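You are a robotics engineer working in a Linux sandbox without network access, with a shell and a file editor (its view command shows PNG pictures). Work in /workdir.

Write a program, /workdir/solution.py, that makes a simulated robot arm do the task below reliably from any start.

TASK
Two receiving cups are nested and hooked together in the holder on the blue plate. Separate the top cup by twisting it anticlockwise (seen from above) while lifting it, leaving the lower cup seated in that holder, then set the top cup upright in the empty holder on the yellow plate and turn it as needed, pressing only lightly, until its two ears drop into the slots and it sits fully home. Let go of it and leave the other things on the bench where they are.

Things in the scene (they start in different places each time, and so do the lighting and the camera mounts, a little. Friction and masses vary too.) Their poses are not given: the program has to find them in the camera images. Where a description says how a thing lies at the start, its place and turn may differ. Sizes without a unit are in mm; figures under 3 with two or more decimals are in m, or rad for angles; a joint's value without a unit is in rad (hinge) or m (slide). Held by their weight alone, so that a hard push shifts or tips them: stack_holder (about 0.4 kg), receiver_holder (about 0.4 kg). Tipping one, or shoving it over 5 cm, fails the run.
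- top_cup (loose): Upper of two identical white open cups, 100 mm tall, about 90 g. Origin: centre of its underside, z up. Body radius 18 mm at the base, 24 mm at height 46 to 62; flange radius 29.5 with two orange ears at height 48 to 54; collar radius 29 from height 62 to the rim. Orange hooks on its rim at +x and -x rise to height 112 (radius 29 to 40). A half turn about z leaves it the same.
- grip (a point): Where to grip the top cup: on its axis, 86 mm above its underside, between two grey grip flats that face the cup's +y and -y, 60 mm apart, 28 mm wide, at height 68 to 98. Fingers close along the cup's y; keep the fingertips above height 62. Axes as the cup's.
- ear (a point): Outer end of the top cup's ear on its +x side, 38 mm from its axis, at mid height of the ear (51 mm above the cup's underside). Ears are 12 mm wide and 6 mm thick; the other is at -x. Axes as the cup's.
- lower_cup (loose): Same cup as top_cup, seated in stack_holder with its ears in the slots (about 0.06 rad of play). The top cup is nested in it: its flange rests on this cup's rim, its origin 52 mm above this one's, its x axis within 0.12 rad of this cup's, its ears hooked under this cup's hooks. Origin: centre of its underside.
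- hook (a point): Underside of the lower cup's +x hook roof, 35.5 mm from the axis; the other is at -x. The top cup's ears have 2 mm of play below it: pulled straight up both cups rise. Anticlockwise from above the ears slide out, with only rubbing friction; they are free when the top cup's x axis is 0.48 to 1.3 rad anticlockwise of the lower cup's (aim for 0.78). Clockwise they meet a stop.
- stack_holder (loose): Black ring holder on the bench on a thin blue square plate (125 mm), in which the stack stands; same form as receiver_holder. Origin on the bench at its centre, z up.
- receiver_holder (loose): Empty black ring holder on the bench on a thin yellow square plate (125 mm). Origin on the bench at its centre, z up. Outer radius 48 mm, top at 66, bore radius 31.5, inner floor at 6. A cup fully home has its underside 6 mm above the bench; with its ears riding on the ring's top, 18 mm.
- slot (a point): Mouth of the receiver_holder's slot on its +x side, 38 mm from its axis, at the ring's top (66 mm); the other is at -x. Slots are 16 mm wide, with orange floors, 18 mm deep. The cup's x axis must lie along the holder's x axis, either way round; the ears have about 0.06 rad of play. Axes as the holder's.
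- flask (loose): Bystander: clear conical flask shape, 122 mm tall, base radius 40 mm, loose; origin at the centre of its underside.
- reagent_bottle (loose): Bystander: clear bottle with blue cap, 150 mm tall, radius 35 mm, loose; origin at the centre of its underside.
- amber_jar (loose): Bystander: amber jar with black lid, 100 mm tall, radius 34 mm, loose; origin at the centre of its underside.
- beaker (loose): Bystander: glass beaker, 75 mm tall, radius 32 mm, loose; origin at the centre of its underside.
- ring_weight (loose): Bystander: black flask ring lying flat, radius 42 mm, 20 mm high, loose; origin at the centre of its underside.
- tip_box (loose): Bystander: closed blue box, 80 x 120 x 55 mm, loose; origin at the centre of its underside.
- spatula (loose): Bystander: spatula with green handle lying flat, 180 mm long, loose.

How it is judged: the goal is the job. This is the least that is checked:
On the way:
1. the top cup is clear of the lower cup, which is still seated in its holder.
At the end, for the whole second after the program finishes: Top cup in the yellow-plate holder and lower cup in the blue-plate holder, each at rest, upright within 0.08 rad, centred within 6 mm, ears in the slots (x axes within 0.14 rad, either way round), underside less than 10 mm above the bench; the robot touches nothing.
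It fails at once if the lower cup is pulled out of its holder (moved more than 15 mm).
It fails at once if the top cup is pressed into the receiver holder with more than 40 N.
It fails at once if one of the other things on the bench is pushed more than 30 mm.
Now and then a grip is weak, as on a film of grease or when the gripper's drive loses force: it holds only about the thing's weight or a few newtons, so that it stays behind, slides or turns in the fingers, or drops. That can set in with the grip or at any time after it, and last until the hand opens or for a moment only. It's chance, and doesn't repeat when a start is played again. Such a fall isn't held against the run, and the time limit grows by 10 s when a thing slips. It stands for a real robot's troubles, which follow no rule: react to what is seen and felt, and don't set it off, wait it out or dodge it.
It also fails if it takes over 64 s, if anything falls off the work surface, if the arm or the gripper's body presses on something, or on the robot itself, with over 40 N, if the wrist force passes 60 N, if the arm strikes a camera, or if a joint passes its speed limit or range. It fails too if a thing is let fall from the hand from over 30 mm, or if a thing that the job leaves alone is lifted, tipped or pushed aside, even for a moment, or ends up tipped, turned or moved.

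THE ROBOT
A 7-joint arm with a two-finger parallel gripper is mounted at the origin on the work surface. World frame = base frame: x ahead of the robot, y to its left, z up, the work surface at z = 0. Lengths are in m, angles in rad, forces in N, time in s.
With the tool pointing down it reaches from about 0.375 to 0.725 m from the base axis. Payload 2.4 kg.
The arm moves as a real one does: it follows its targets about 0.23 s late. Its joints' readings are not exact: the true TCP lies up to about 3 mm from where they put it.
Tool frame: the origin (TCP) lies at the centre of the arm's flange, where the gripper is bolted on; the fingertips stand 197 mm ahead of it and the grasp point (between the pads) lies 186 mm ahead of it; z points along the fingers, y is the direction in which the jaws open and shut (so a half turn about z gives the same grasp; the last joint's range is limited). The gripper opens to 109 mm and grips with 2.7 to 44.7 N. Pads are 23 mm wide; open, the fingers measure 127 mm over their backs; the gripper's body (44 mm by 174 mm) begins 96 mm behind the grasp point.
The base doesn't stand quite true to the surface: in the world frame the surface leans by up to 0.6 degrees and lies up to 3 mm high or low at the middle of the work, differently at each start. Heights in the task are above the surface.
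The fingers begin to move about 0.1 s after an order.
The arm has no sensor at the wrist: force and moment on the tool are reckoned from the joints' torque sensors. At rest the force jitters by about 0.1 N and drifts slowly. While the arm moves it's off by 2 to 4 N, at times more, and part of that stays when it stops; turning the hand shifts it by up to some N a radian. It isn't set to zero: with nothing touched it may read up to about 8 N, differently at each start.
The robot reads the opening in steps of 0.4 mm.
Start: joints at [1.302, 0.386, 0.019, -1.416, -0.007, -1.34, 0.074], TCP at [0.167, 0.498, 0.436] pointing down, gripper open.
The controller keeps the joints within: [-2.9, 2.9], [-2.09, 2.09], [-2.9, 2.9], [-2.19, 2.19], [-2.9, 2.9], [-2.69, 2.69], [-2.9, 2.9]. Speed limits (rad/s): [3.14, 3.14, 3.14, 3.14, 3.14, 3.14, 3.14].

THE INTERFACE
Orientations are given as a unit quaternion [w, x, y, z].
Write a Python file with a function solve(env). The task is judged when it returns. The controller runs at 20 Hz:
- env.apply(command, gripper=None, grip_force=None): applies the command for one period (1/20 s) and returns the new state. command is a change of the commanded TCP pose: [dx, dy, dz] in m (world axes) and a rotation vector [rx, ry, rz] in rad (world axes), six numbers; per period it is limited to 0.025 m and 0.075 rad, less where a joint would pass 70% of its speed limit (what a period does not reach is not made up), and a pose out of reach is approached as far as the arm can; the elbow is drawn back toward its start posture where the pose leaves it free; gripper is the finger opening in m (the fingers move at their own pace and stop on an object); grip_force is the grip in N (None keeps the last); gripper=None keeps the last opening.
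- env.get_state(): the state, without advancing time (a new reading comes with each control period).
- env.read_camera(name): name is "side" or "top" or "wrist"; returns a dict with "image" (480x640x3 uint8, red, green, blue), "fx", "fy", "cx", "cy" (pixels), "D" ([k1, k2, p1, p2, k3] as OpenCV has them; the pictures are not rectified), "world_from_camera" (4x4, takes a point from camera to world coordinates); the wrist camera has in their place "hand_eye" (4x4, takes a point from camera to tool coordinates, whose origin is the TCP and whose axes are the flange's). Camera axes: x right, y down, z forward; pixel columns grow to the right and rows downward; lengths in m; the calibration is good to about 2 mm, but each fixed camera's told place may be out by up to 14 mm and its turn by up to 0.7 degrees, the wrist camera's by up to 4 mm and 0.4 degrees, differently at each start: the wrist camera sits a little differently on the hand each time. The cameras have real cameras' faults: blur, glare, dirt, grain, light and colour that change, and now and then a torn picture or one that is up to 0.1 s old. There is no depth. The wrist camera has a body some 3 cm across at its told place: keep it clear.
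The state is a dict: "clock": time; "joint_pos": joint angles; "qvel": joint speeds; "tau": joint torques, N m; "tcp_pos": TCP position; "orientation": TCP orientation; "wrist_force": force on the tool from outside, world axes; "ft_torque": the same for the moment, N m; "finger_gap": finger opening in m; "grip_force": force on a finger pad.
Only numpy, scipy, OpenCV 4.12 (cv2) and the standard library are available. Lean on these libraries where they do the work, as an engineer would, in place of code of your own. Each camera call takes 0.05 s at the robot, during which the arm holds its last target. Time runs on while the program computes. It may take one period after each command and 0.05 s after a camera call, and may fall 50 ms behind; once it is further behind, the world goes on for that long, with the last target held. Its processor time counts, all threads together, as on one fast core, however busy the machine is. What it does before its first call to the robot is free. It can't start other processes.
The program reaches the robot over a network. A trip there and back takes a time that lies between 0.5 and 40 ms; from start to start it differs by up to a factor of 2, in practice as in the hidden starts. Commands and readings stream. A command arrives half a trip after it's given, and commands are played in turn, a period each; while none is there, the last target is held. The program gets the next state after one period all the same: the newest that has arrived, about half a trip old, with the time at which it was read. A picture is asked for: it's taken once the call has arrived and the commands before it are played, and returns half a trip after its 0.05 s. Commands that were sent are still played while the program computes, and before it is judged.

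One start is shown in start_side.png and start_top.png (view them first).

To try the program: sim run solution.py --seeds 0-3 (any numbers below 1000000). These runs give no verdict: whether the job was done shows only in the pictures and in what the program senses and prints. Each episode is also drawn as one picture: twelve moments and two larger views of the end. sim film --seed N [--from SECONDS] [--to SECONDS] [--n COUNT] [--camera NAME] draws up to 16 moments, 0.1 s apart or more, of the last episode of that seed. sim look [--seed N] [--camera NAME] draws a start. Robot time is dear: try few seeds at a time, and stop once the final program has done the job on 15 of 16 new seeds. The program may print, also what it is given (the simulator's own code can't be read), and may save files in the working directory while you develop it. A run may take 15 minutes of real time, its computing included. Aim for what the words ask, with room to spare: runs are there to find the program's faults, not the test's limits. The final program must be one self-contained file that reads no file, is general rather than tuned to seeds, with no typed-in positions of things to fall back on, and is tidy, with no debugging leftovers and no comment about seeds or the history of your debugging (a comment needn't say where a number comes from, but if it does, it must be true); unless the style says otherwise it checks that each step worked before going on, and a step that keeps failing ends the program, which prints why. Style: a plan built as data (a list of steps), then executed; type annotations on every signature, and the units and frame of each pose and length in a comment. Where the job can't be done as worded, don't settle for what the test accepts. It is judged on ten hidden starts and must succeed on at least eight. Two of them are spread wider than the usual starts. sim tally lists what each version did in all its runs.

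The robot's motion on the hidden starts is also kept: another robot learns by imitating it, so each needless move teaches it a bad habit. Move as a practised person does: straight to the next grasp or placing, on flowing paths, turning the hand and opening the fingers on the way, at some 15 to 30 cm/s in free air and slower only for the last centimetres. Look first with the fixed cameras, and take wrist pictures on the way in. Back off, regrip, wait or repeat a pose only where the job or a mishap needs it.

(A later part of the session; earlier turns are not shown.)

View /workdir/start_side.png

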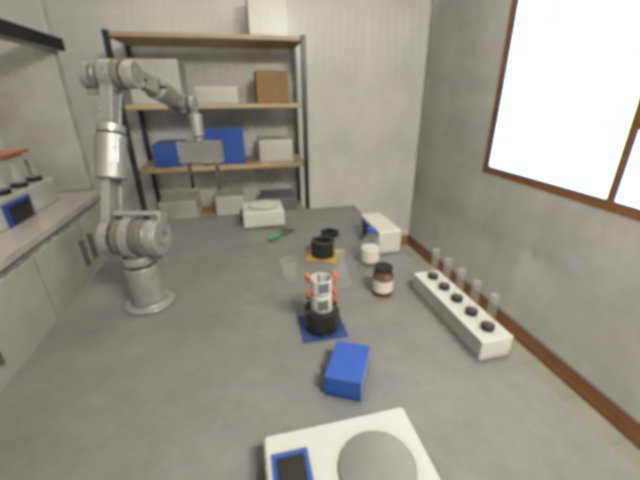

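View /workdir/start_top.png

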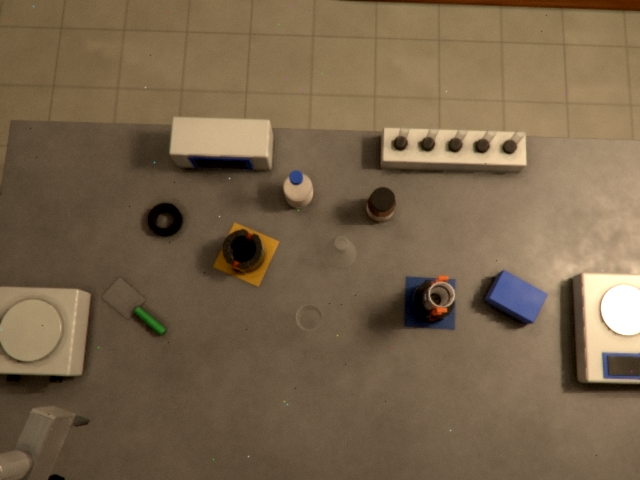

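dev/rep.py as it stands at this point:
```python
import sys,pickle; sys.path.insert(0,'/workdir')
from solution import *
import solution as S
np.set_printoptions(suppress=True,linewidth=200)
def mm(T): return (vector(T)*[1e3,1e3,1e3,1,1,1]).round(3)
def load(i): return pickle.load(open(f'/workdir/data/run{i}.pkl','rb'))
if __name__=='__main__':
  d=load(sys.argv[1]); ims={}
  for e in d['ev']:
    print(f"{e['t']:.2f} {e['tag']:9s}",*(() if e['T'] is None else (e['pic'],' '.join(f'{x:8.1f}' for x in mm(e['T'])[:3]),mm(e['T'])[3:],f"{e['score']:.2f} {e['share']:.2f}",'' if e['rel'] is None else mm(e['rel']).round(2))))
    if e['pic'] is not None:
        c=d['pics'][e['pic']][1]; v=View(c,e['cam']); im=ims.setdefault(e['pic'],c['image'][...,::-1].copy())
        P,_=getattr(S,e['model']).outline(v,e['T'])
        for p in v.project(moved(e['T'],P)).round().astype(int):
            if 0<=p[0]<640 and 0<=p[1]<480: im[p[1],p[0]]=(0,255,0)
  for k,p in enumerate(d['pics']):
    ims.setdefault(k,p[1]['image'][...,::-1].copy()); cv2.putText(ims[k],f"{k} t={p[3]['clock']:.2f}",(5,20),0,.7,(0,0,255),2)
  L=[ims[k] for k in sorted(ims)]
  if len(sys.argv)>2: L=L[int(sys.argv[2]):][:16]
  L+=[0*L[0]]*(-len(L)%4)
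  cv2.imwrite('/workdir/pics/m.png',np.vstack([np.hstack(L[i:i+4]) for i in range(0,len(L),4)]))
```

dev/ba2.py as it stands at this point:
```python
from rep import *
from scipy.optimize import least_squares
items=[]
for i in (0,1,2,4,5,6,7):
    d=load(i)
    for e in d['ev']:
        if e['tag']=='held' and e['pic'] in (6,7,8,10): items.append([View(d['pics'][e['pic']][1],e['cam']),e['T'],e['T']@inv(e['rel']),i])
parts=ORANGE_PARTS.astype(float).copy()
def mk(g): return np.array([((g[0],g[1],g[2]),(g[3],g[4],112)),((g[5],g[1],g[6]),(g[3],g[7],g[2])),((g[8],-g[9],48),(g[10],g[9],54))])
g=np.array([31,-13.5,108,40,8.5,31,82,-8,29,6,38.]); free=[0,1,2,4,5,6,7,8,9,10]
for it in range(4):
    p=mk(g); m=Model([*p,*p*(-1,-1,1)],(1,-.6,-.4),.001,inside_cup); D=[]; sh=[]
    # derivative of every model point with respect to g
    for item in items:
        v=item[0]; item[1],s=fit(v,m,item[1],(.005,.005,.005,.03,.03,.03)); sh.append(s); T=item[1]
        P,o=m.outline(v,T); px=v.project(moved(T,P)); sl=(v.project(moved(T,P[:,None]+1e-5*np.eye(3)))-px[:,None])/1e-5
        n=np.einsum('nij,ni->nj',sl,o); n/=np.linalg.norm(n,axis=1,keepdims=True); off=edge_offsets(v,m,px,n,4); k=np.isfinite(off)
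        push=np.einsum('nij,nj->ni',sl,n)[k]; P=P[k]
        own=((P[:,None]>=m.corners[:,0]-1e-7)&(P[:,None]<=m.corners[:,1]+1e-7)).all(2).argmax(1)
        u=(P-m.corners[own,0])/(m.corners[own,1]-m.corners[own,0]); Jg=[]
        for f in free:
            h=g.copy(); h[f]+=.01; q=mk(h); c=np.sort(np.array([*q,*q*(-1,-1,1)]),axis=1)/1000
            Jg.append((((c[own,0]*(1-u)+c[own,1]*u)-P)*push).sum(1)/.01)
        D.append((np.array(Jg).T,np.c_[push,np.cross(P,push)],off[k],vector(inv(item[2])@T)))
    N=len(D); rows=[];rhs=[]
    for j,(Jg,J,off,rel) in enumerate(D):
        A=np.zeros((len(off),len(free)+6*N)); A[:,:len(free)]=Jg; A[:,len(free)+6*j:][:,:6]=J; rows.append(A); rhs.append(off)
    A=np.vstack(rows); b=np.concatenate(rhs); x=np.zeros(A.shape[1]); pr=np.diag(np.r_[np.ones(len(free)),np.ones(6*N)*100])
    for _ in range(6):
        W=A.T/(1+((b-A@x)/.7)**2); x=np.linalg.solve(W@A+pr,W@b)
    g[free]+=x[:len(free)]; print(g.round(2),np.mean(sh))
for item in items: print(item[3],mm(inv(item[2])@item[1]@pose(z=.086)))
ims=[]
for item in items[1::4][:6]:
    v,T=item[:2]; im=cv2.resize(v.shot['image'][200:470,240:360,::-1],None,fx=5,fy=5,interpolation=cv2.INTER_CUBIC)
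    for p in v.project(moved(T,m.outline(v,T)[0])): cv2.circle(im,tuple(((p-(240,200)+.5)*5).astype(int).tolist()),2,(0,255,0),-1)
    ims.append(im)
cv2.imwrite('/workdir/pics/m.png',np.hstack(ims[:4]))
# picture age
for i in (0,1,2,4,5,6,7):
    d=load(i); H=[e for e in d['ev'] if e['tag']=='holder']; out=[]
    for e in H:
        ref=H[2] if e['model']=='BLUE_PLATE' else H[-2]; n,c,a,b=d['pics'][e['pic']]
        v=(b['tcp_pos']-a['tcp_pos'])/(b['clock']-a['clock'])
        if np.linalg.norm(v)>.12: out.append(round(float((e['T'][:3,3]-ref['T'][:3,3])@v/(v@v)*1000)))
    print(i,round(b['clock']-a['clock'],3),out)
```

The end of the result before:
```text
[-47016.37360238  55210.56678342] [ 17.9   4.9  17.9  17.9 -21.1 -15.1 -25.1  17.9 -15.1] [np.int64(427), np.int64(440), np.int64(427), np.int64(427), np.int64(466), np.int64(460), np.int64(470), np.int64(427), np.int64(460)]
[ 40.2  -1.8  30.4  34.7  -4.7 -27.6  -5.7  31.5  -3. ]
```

```bash
cd /workdir; cat > dev/t.py <<'E'
from rep import *
from scipy.optimize import least_squares
R=[]
for i in range(9):
    d=load(i); e=[e for e in d['ev'] if e['tag']=='pads'][0]; c=d['pics'][1][1]
    g=c['image'][430:,250:390].astype(float).mean((1,2)); k=np.argmax(abs(g[:-2]-g[2:])>.15*g[0])+430+2
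    v=View(c,inv(e['T'])@c['hand_eye']); print(k,[round(v.project(np.array([[x,0,z]]))[0,1]-k,1) for x,z in((.017,.09),(.022,.083),(.028,.076))])
E
python3 dev/t.py
```

```text
432 [np.float64(35.2), np.float64(42.4), np.float64(45.9)]
440 [np.float64(-1.8), np.float64(2.0), np.float64(1.4)]
432 [np.float64(25.4), np.float64(31.6), np.float64(33.7)]
469 [np.float64(-7.3), np.float64(-0.9), np.float64(1.7)]
466 [np.float64(-4.7), np.float64(1.7), np.float64(4.3)]
437 [np.float64(-4.6), np.float64(-1.4), np.float64(-2.8)]
470 [np.float64(-5.7), np.float64(1.4), np.float64(4.6)]
432 [np.float64(26.5), np.float64(32.6), np.float64(34.9)]
460 [np.float64(-3.0), np.float64(3.0), np.float64(5.1)]
```

```bash
cd /workdir; python3 - <<'E'
s=open('dev/ba2.py').read()
s=s.replace("parts=ORANGE","for v,T,H,i in items: v.last_row=v.project(moved(H@inv(HAND_IN_TOOL),np.array([[.022,0,.083]])))[0,1]-6\nparts=ORANGE")
s=s.replace("g=np.array([31,-13.5,108,40,8.5,31,82,-8,29,6,38.]); free=[0,1,2,4,5,6,7,8,9,10]","g=np.array([31,-13,108,40,9,32,80,-7.5,29,6,38.]); free=[0,1,2,4,5,6,7,8,9]")
s=s.replace("    for _ in range(6):\n        W=A.T/(1+((b-A@x)/.7)**2)","    for _ in range(6):\n        W=A.T/(1+((b-A@x)/1.2)**2)").replace("(.005,.005,.005,.03,.03,.03)","(.005,.005,.005,.02,.02,.02)")
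s=s[:s.index("# picture age")]
open('dev/ba2.py','w').write(s)
E
python3 dev/ba2.py
```

View /workdir/pics/m.png

```text
[ 31.36 -13.21 107.25  40.     8.48  31.83  80.29  -7.8   28.42   5.9   38.  ] 0.6732074092192323
[ 31.48 -13.26 107.05  40.     8.35  31.91  80.41  -7.86  28.92   5.86  38.  ] 0.7327540359488157
[ 31.46 -13.28 107.11  40.     8.34  31.86  80.36  -7.88  28.13   5.86  38.  ] 0.6981748130245463
[ 31.5  -13.31 107.03  40.     8.3   31.88  80.35  -7.91  28.16   5.86  38.  ] 0.7239499064917266
0 [-1.516  0.337 -1.219 -0.012  0.008  0.035]
0 [-0.795  0.493 -0.022 -0.029 -0.005  0.026]
0 [-0.54   0.227  0.775 -0.014 -0.005  0.038]
0 [-0.664  0.204  0.12  -0.013 -0.004  0.034]
1 [-2.025  0.493  1.28  -0.014 -0.005  0.014]
1 [-1.289  0.369  2.541 -0.012 -0.014  0.013]
1 [-1.036  0.365  2.936 -0.011 -0.019  0.009]
1 [-1.187  0.399  2.649 -0.013 -0.019  0.013]
2 [ 0.553  0.156 -0.26  -0.012 -0.019  0.012]
2 [ 0.273  0.078 -0.308 -0.011 -0.013  0.01 ]
2 [ 0.032  0.066 -0.06  -0.008 -0.027  0.015]
2 [-0.228  0.188 -1.085 -0.011 -0.029  0.013]
4 [-1.862  0.492 -0.07  -0.002 -0.001  0.01 ]
4 [-0.715  0.031  2.503 -0.001 -0.001  0.008]
4 [-1.3    0.087  1.268 -0.002 -0.018 -0.   ]
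4 [-1.658  0.089  0.67  -0.003 -0.014 -0.001]
5 [-0.694  0.204 -0.434 -0.001 -0.032  0.027]
5 [-0.803 -0.003 -0.317 -0.003 -0.005  0.022]
5 [ 0.649 -0.373  5.372  0.004  0.001  0.01 ]
5 [-0.689 -0.15  -0.214 -0.003 -0.009  0.021]
6 [-2.196  0.332  0.907 -0.004 -0.016  0.028]
6 [-2.115  0.165  1.99  -0.006 -0.008  0.023]
6 [-1.473  0.05   2.916 -0.003 -0.013  0.025]
6 [-1.749  0.045  2.373 -0.002 -0.015  0.026]
7 [-1.418  0.133  0.718  0.    -0.006  0.007]
7 [-0.092  0.001  3.379  0.002 -0.005  0.009]
7 [ 0.21  -0.101  3.78   0.    -0.005  0.008]
7 [-0.201 -0.034  2.614  0.001 -0.003  0.008]
```

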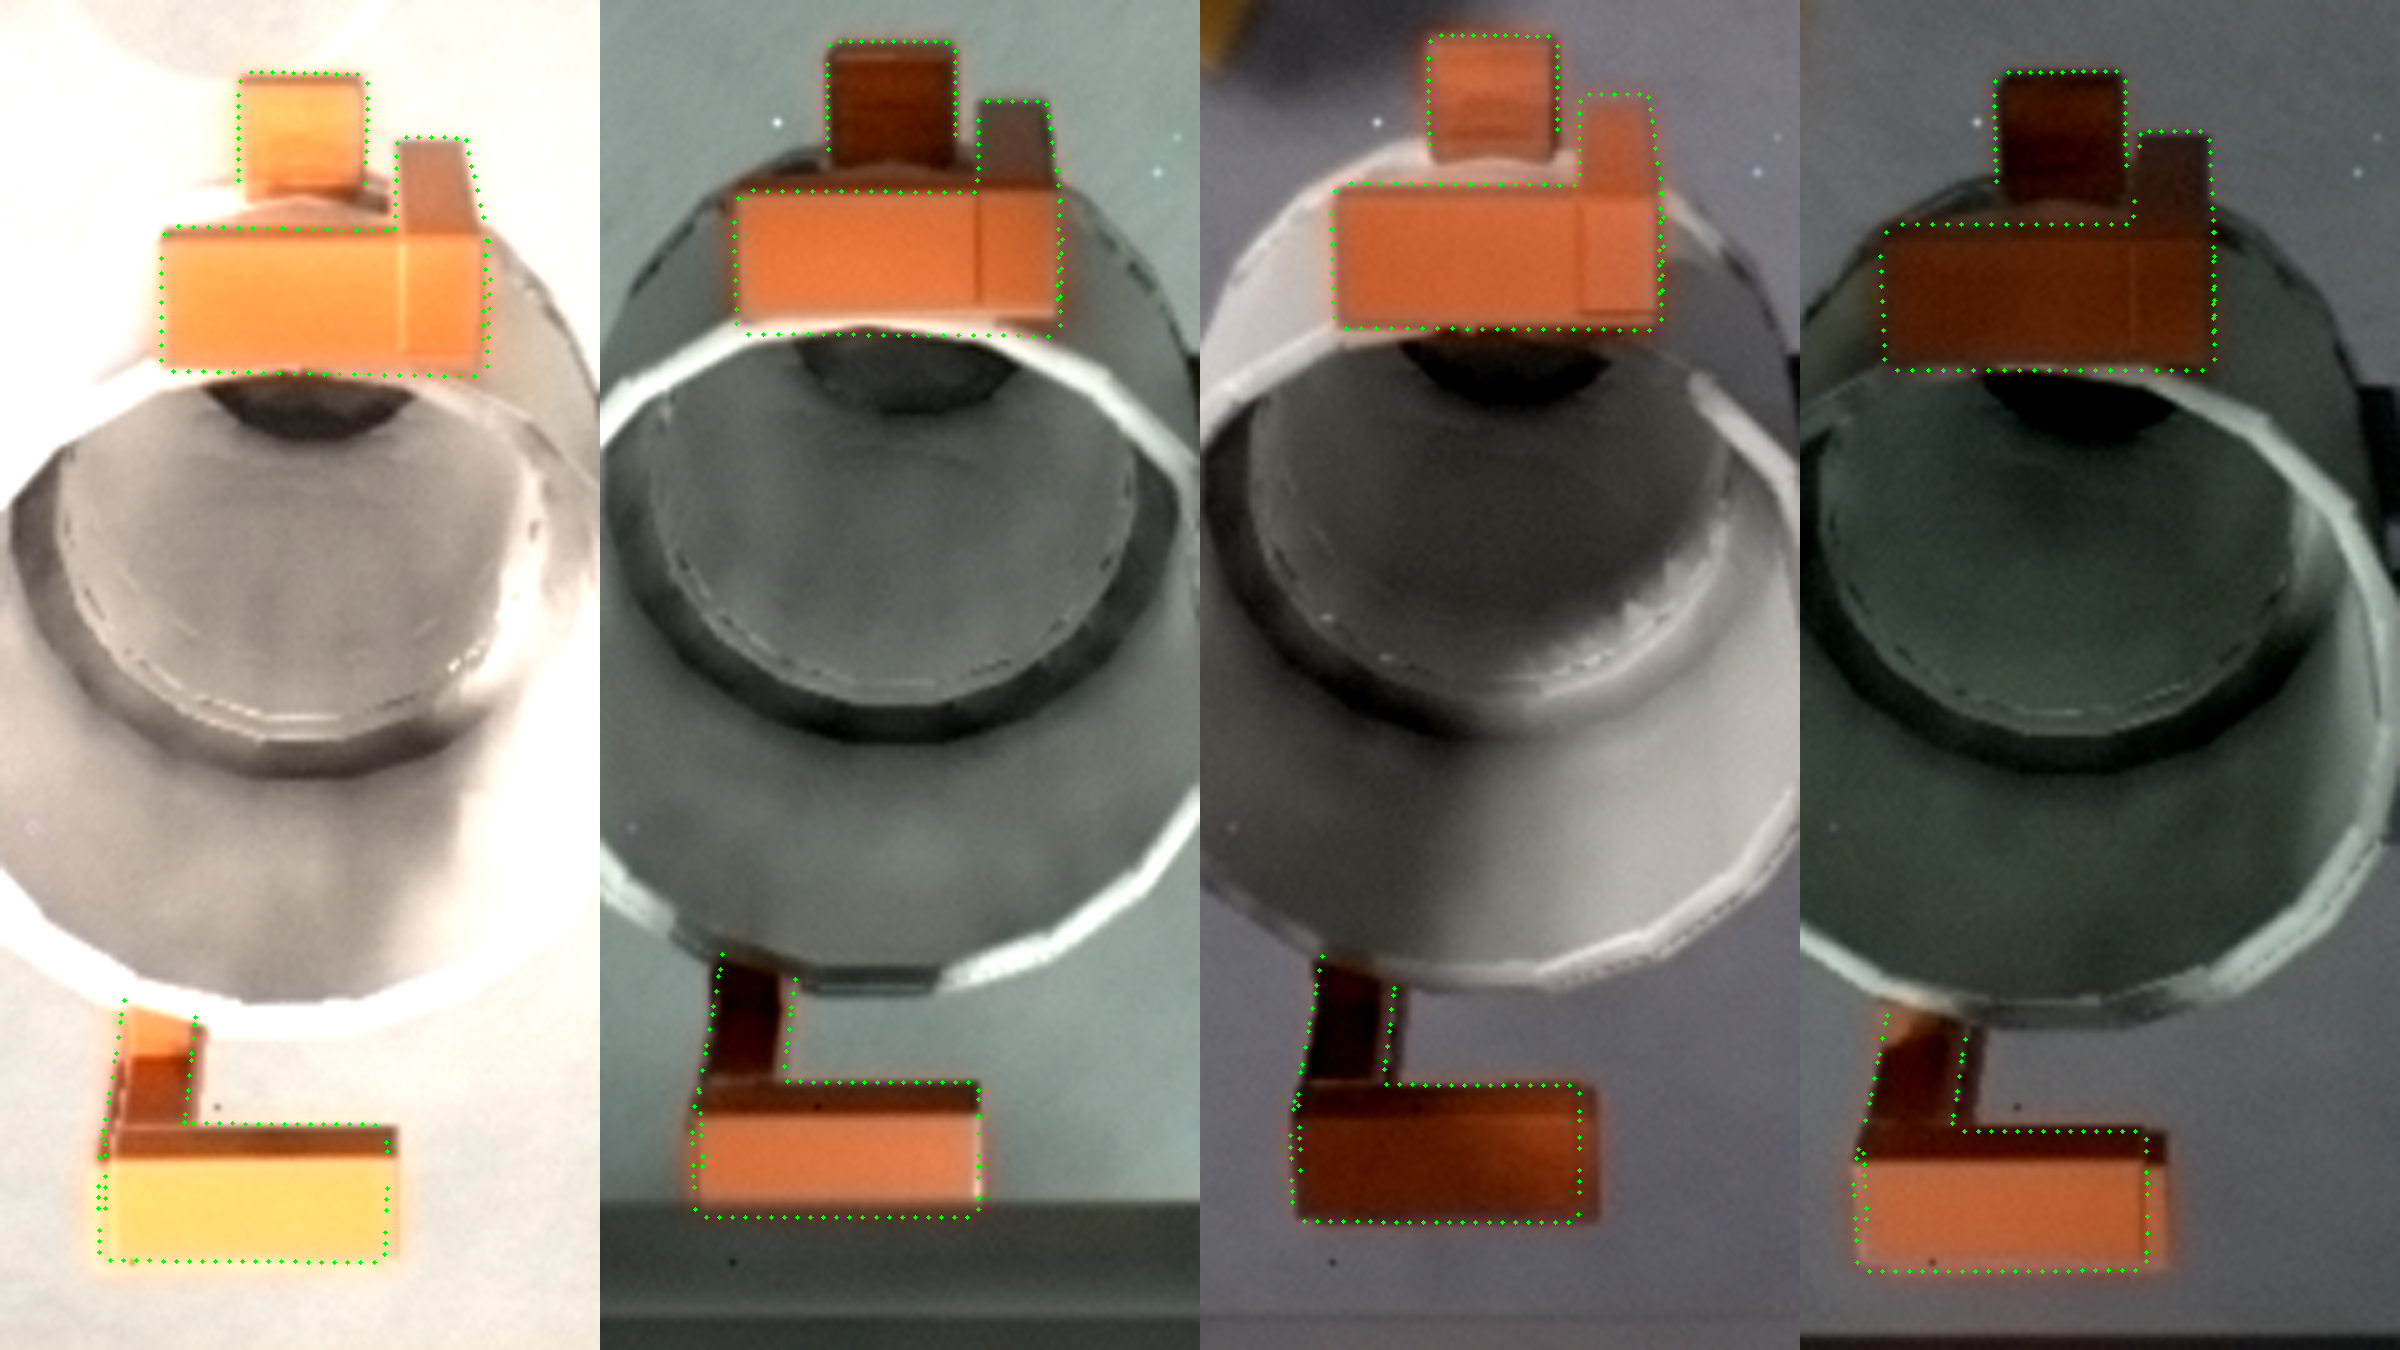

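```bash
cd /workdir; cat > dev/t.py <<'E'
from rep import *
rows=[]
for k in (7,11):
  ims=[]
  for i in (0,1,2,4,5,6,7):
    d=load(i); im=d['pics'][k][1]['image'][200:470,255:345,::-1]
    ims.append(cv2.resize((255*(im/255.)**.7).astype('u1'),None,fx=3.5,fy=3.5,interpolation=cv2.INTER_CUBIC))
  rows.append(np.hstack(ims))
cv2.imwrite('/workdir/pics/m.png',np.vstack(rows))
E
python3 dev/t.py
```

View /workdir/pics/m.png

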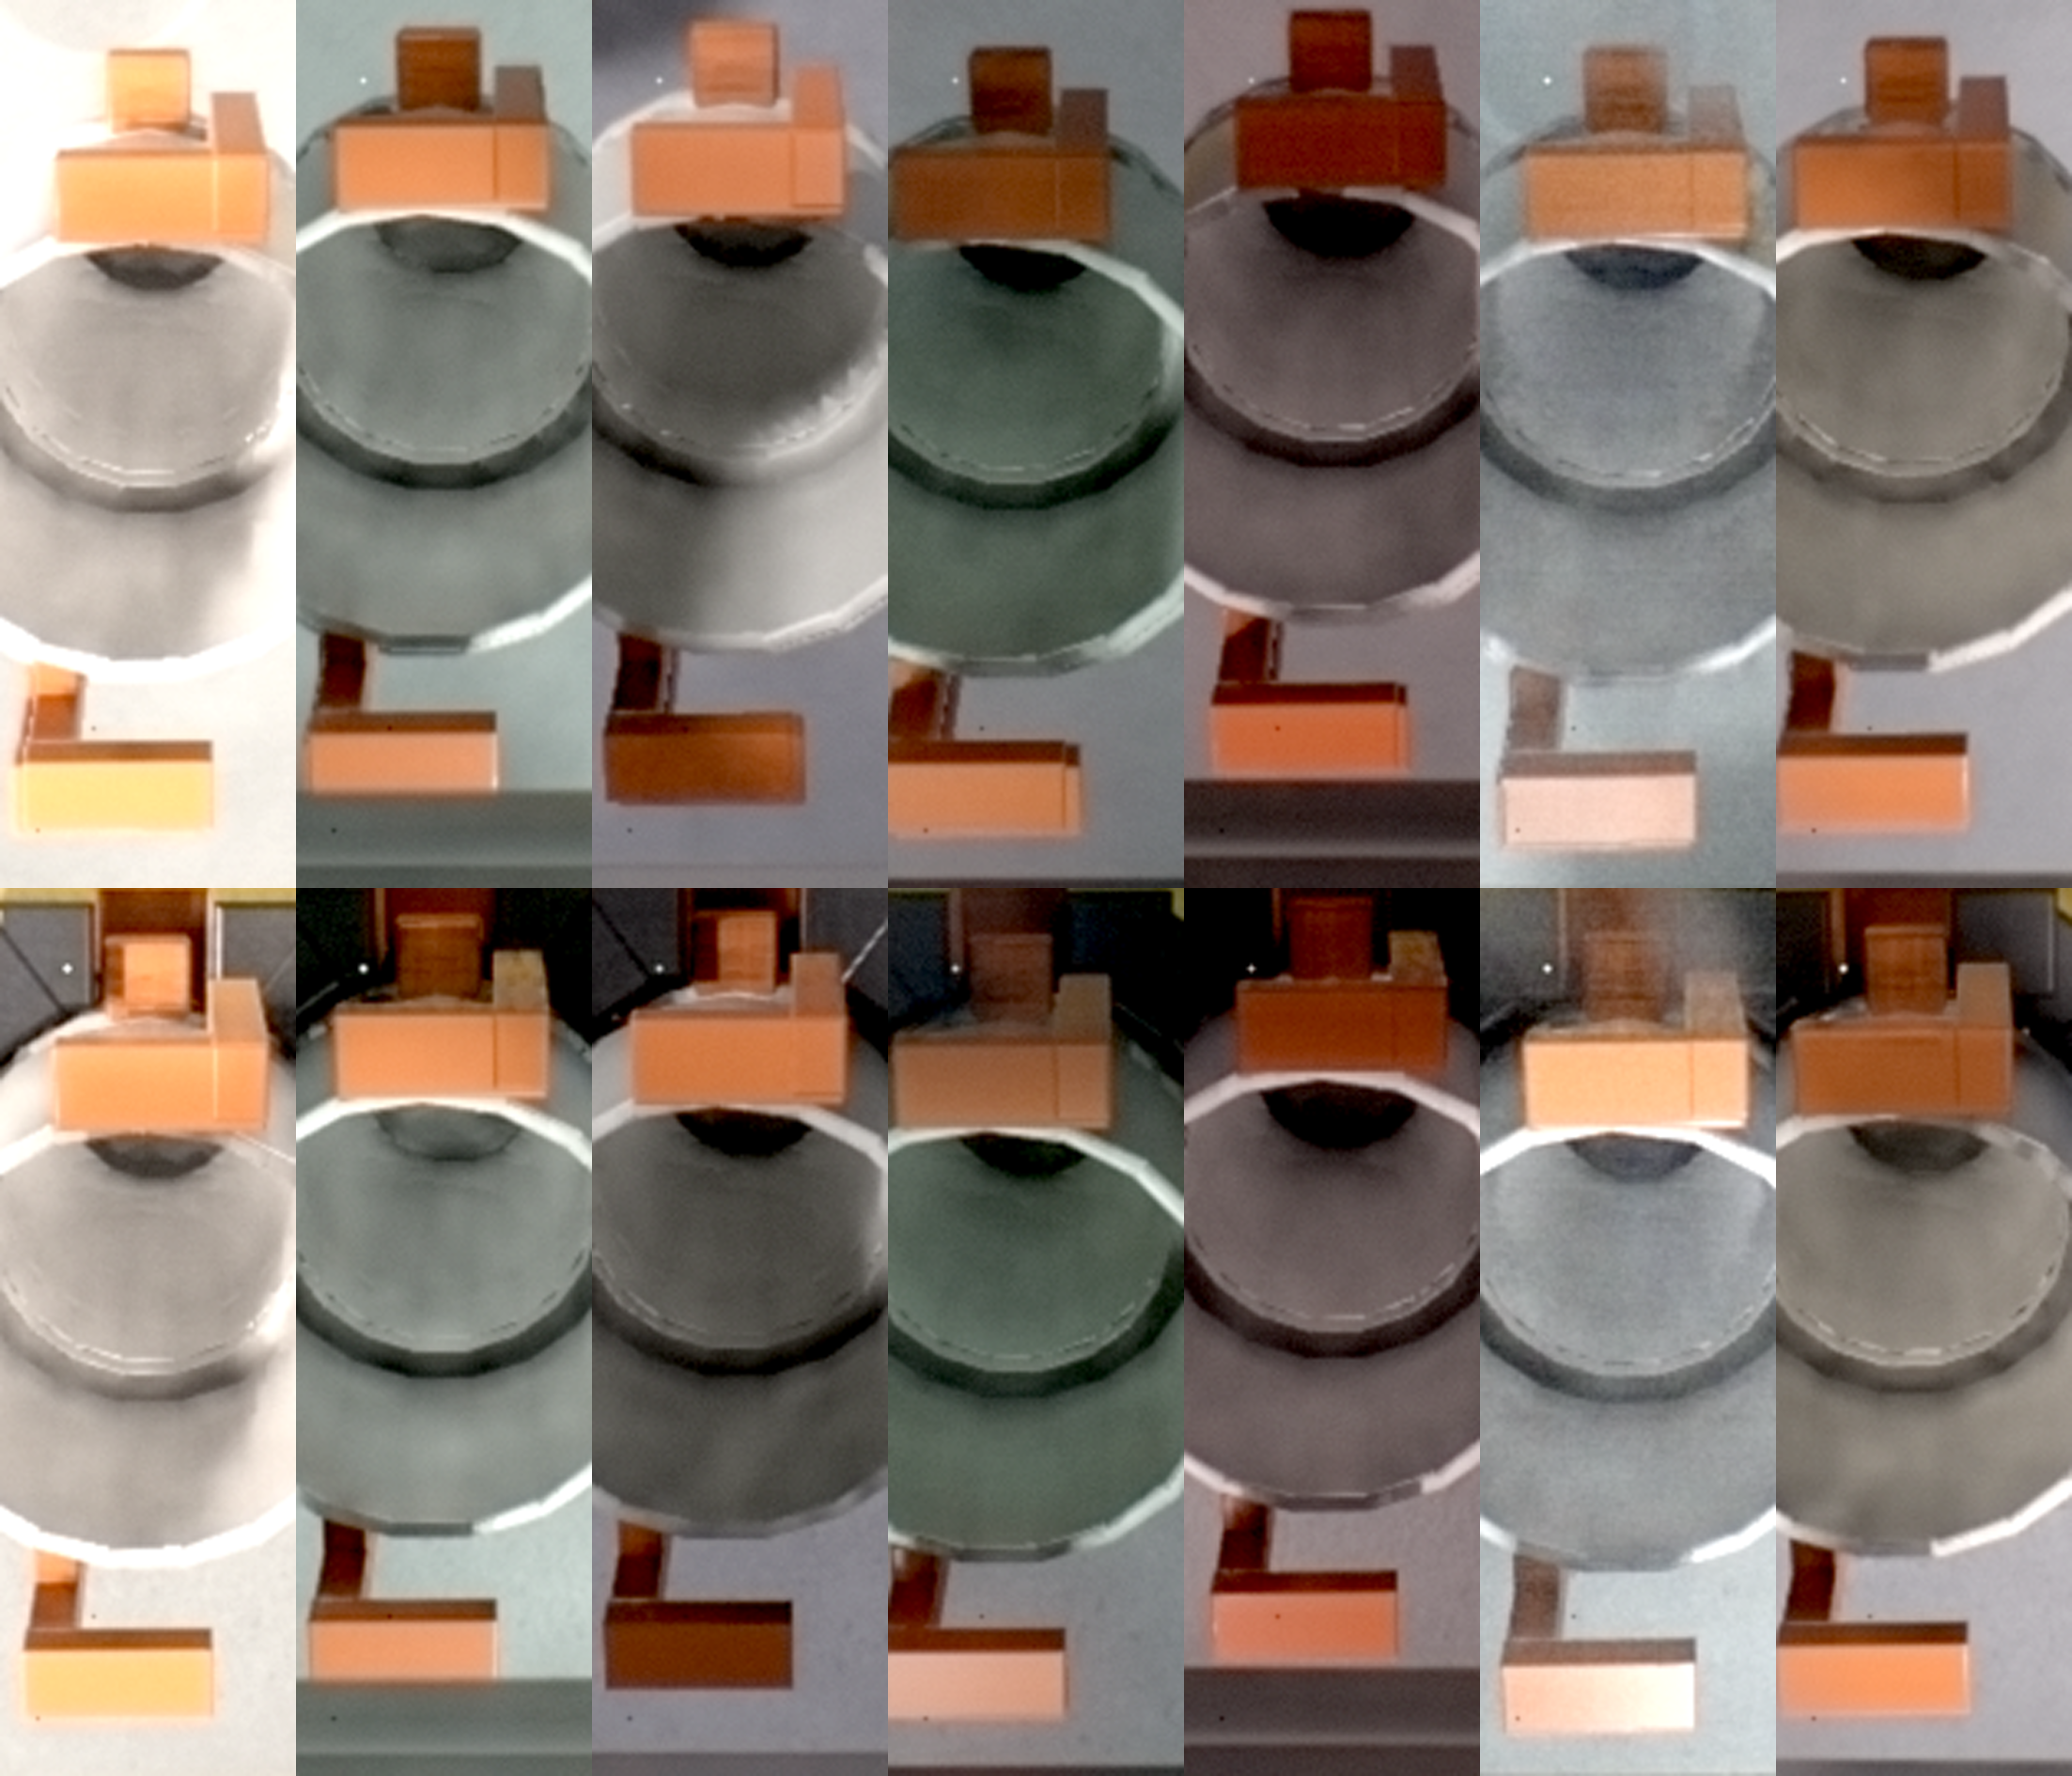

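```bash
cd /workdir; cat > dev/t.py <<'E'
from rep import *
ims=[]
for i,k in ((0,8),(0,10),(2,8),(2,10),(4,10),(5,10),(6,10),(7,10)):
    d=load(i); e=[e for e in d['ev'] if e['tag']=='holder' and e['pic']==k][0]; v=View(d['pics'][k][1],e['cam'])
    a=np.arange(-.06,.06,.0002); Y,X=np.meshgrid(-a,-a)
    T=facing(e['T'],0)
    im=cv2.remap(v.shot['image'][...,::-1],v.project(moved(T,np.dstack([X,Y,0*X+.066]))).astype('f4'),None,cv2.INTER_CUBIC)
    im=(255*(im/255.)**.6).astype('u1')
    for t in np.arange(0,360,7.5): cv2.circle(im,(int(300-240*np.sin(np.radians(t))),int(300-240*np.cos(np.radians(t)))),2,(0,255,0) if t%22.5 else (0,0,255),-1)
    ims.append(im)
cv2.imwrite('/workdir/pics/m.png',np.vstack([np.hstack(ims[:4]),np.hstack(ims[4:])]))
E
python3 dev/t.py
```

View /workdir/pics/m.png

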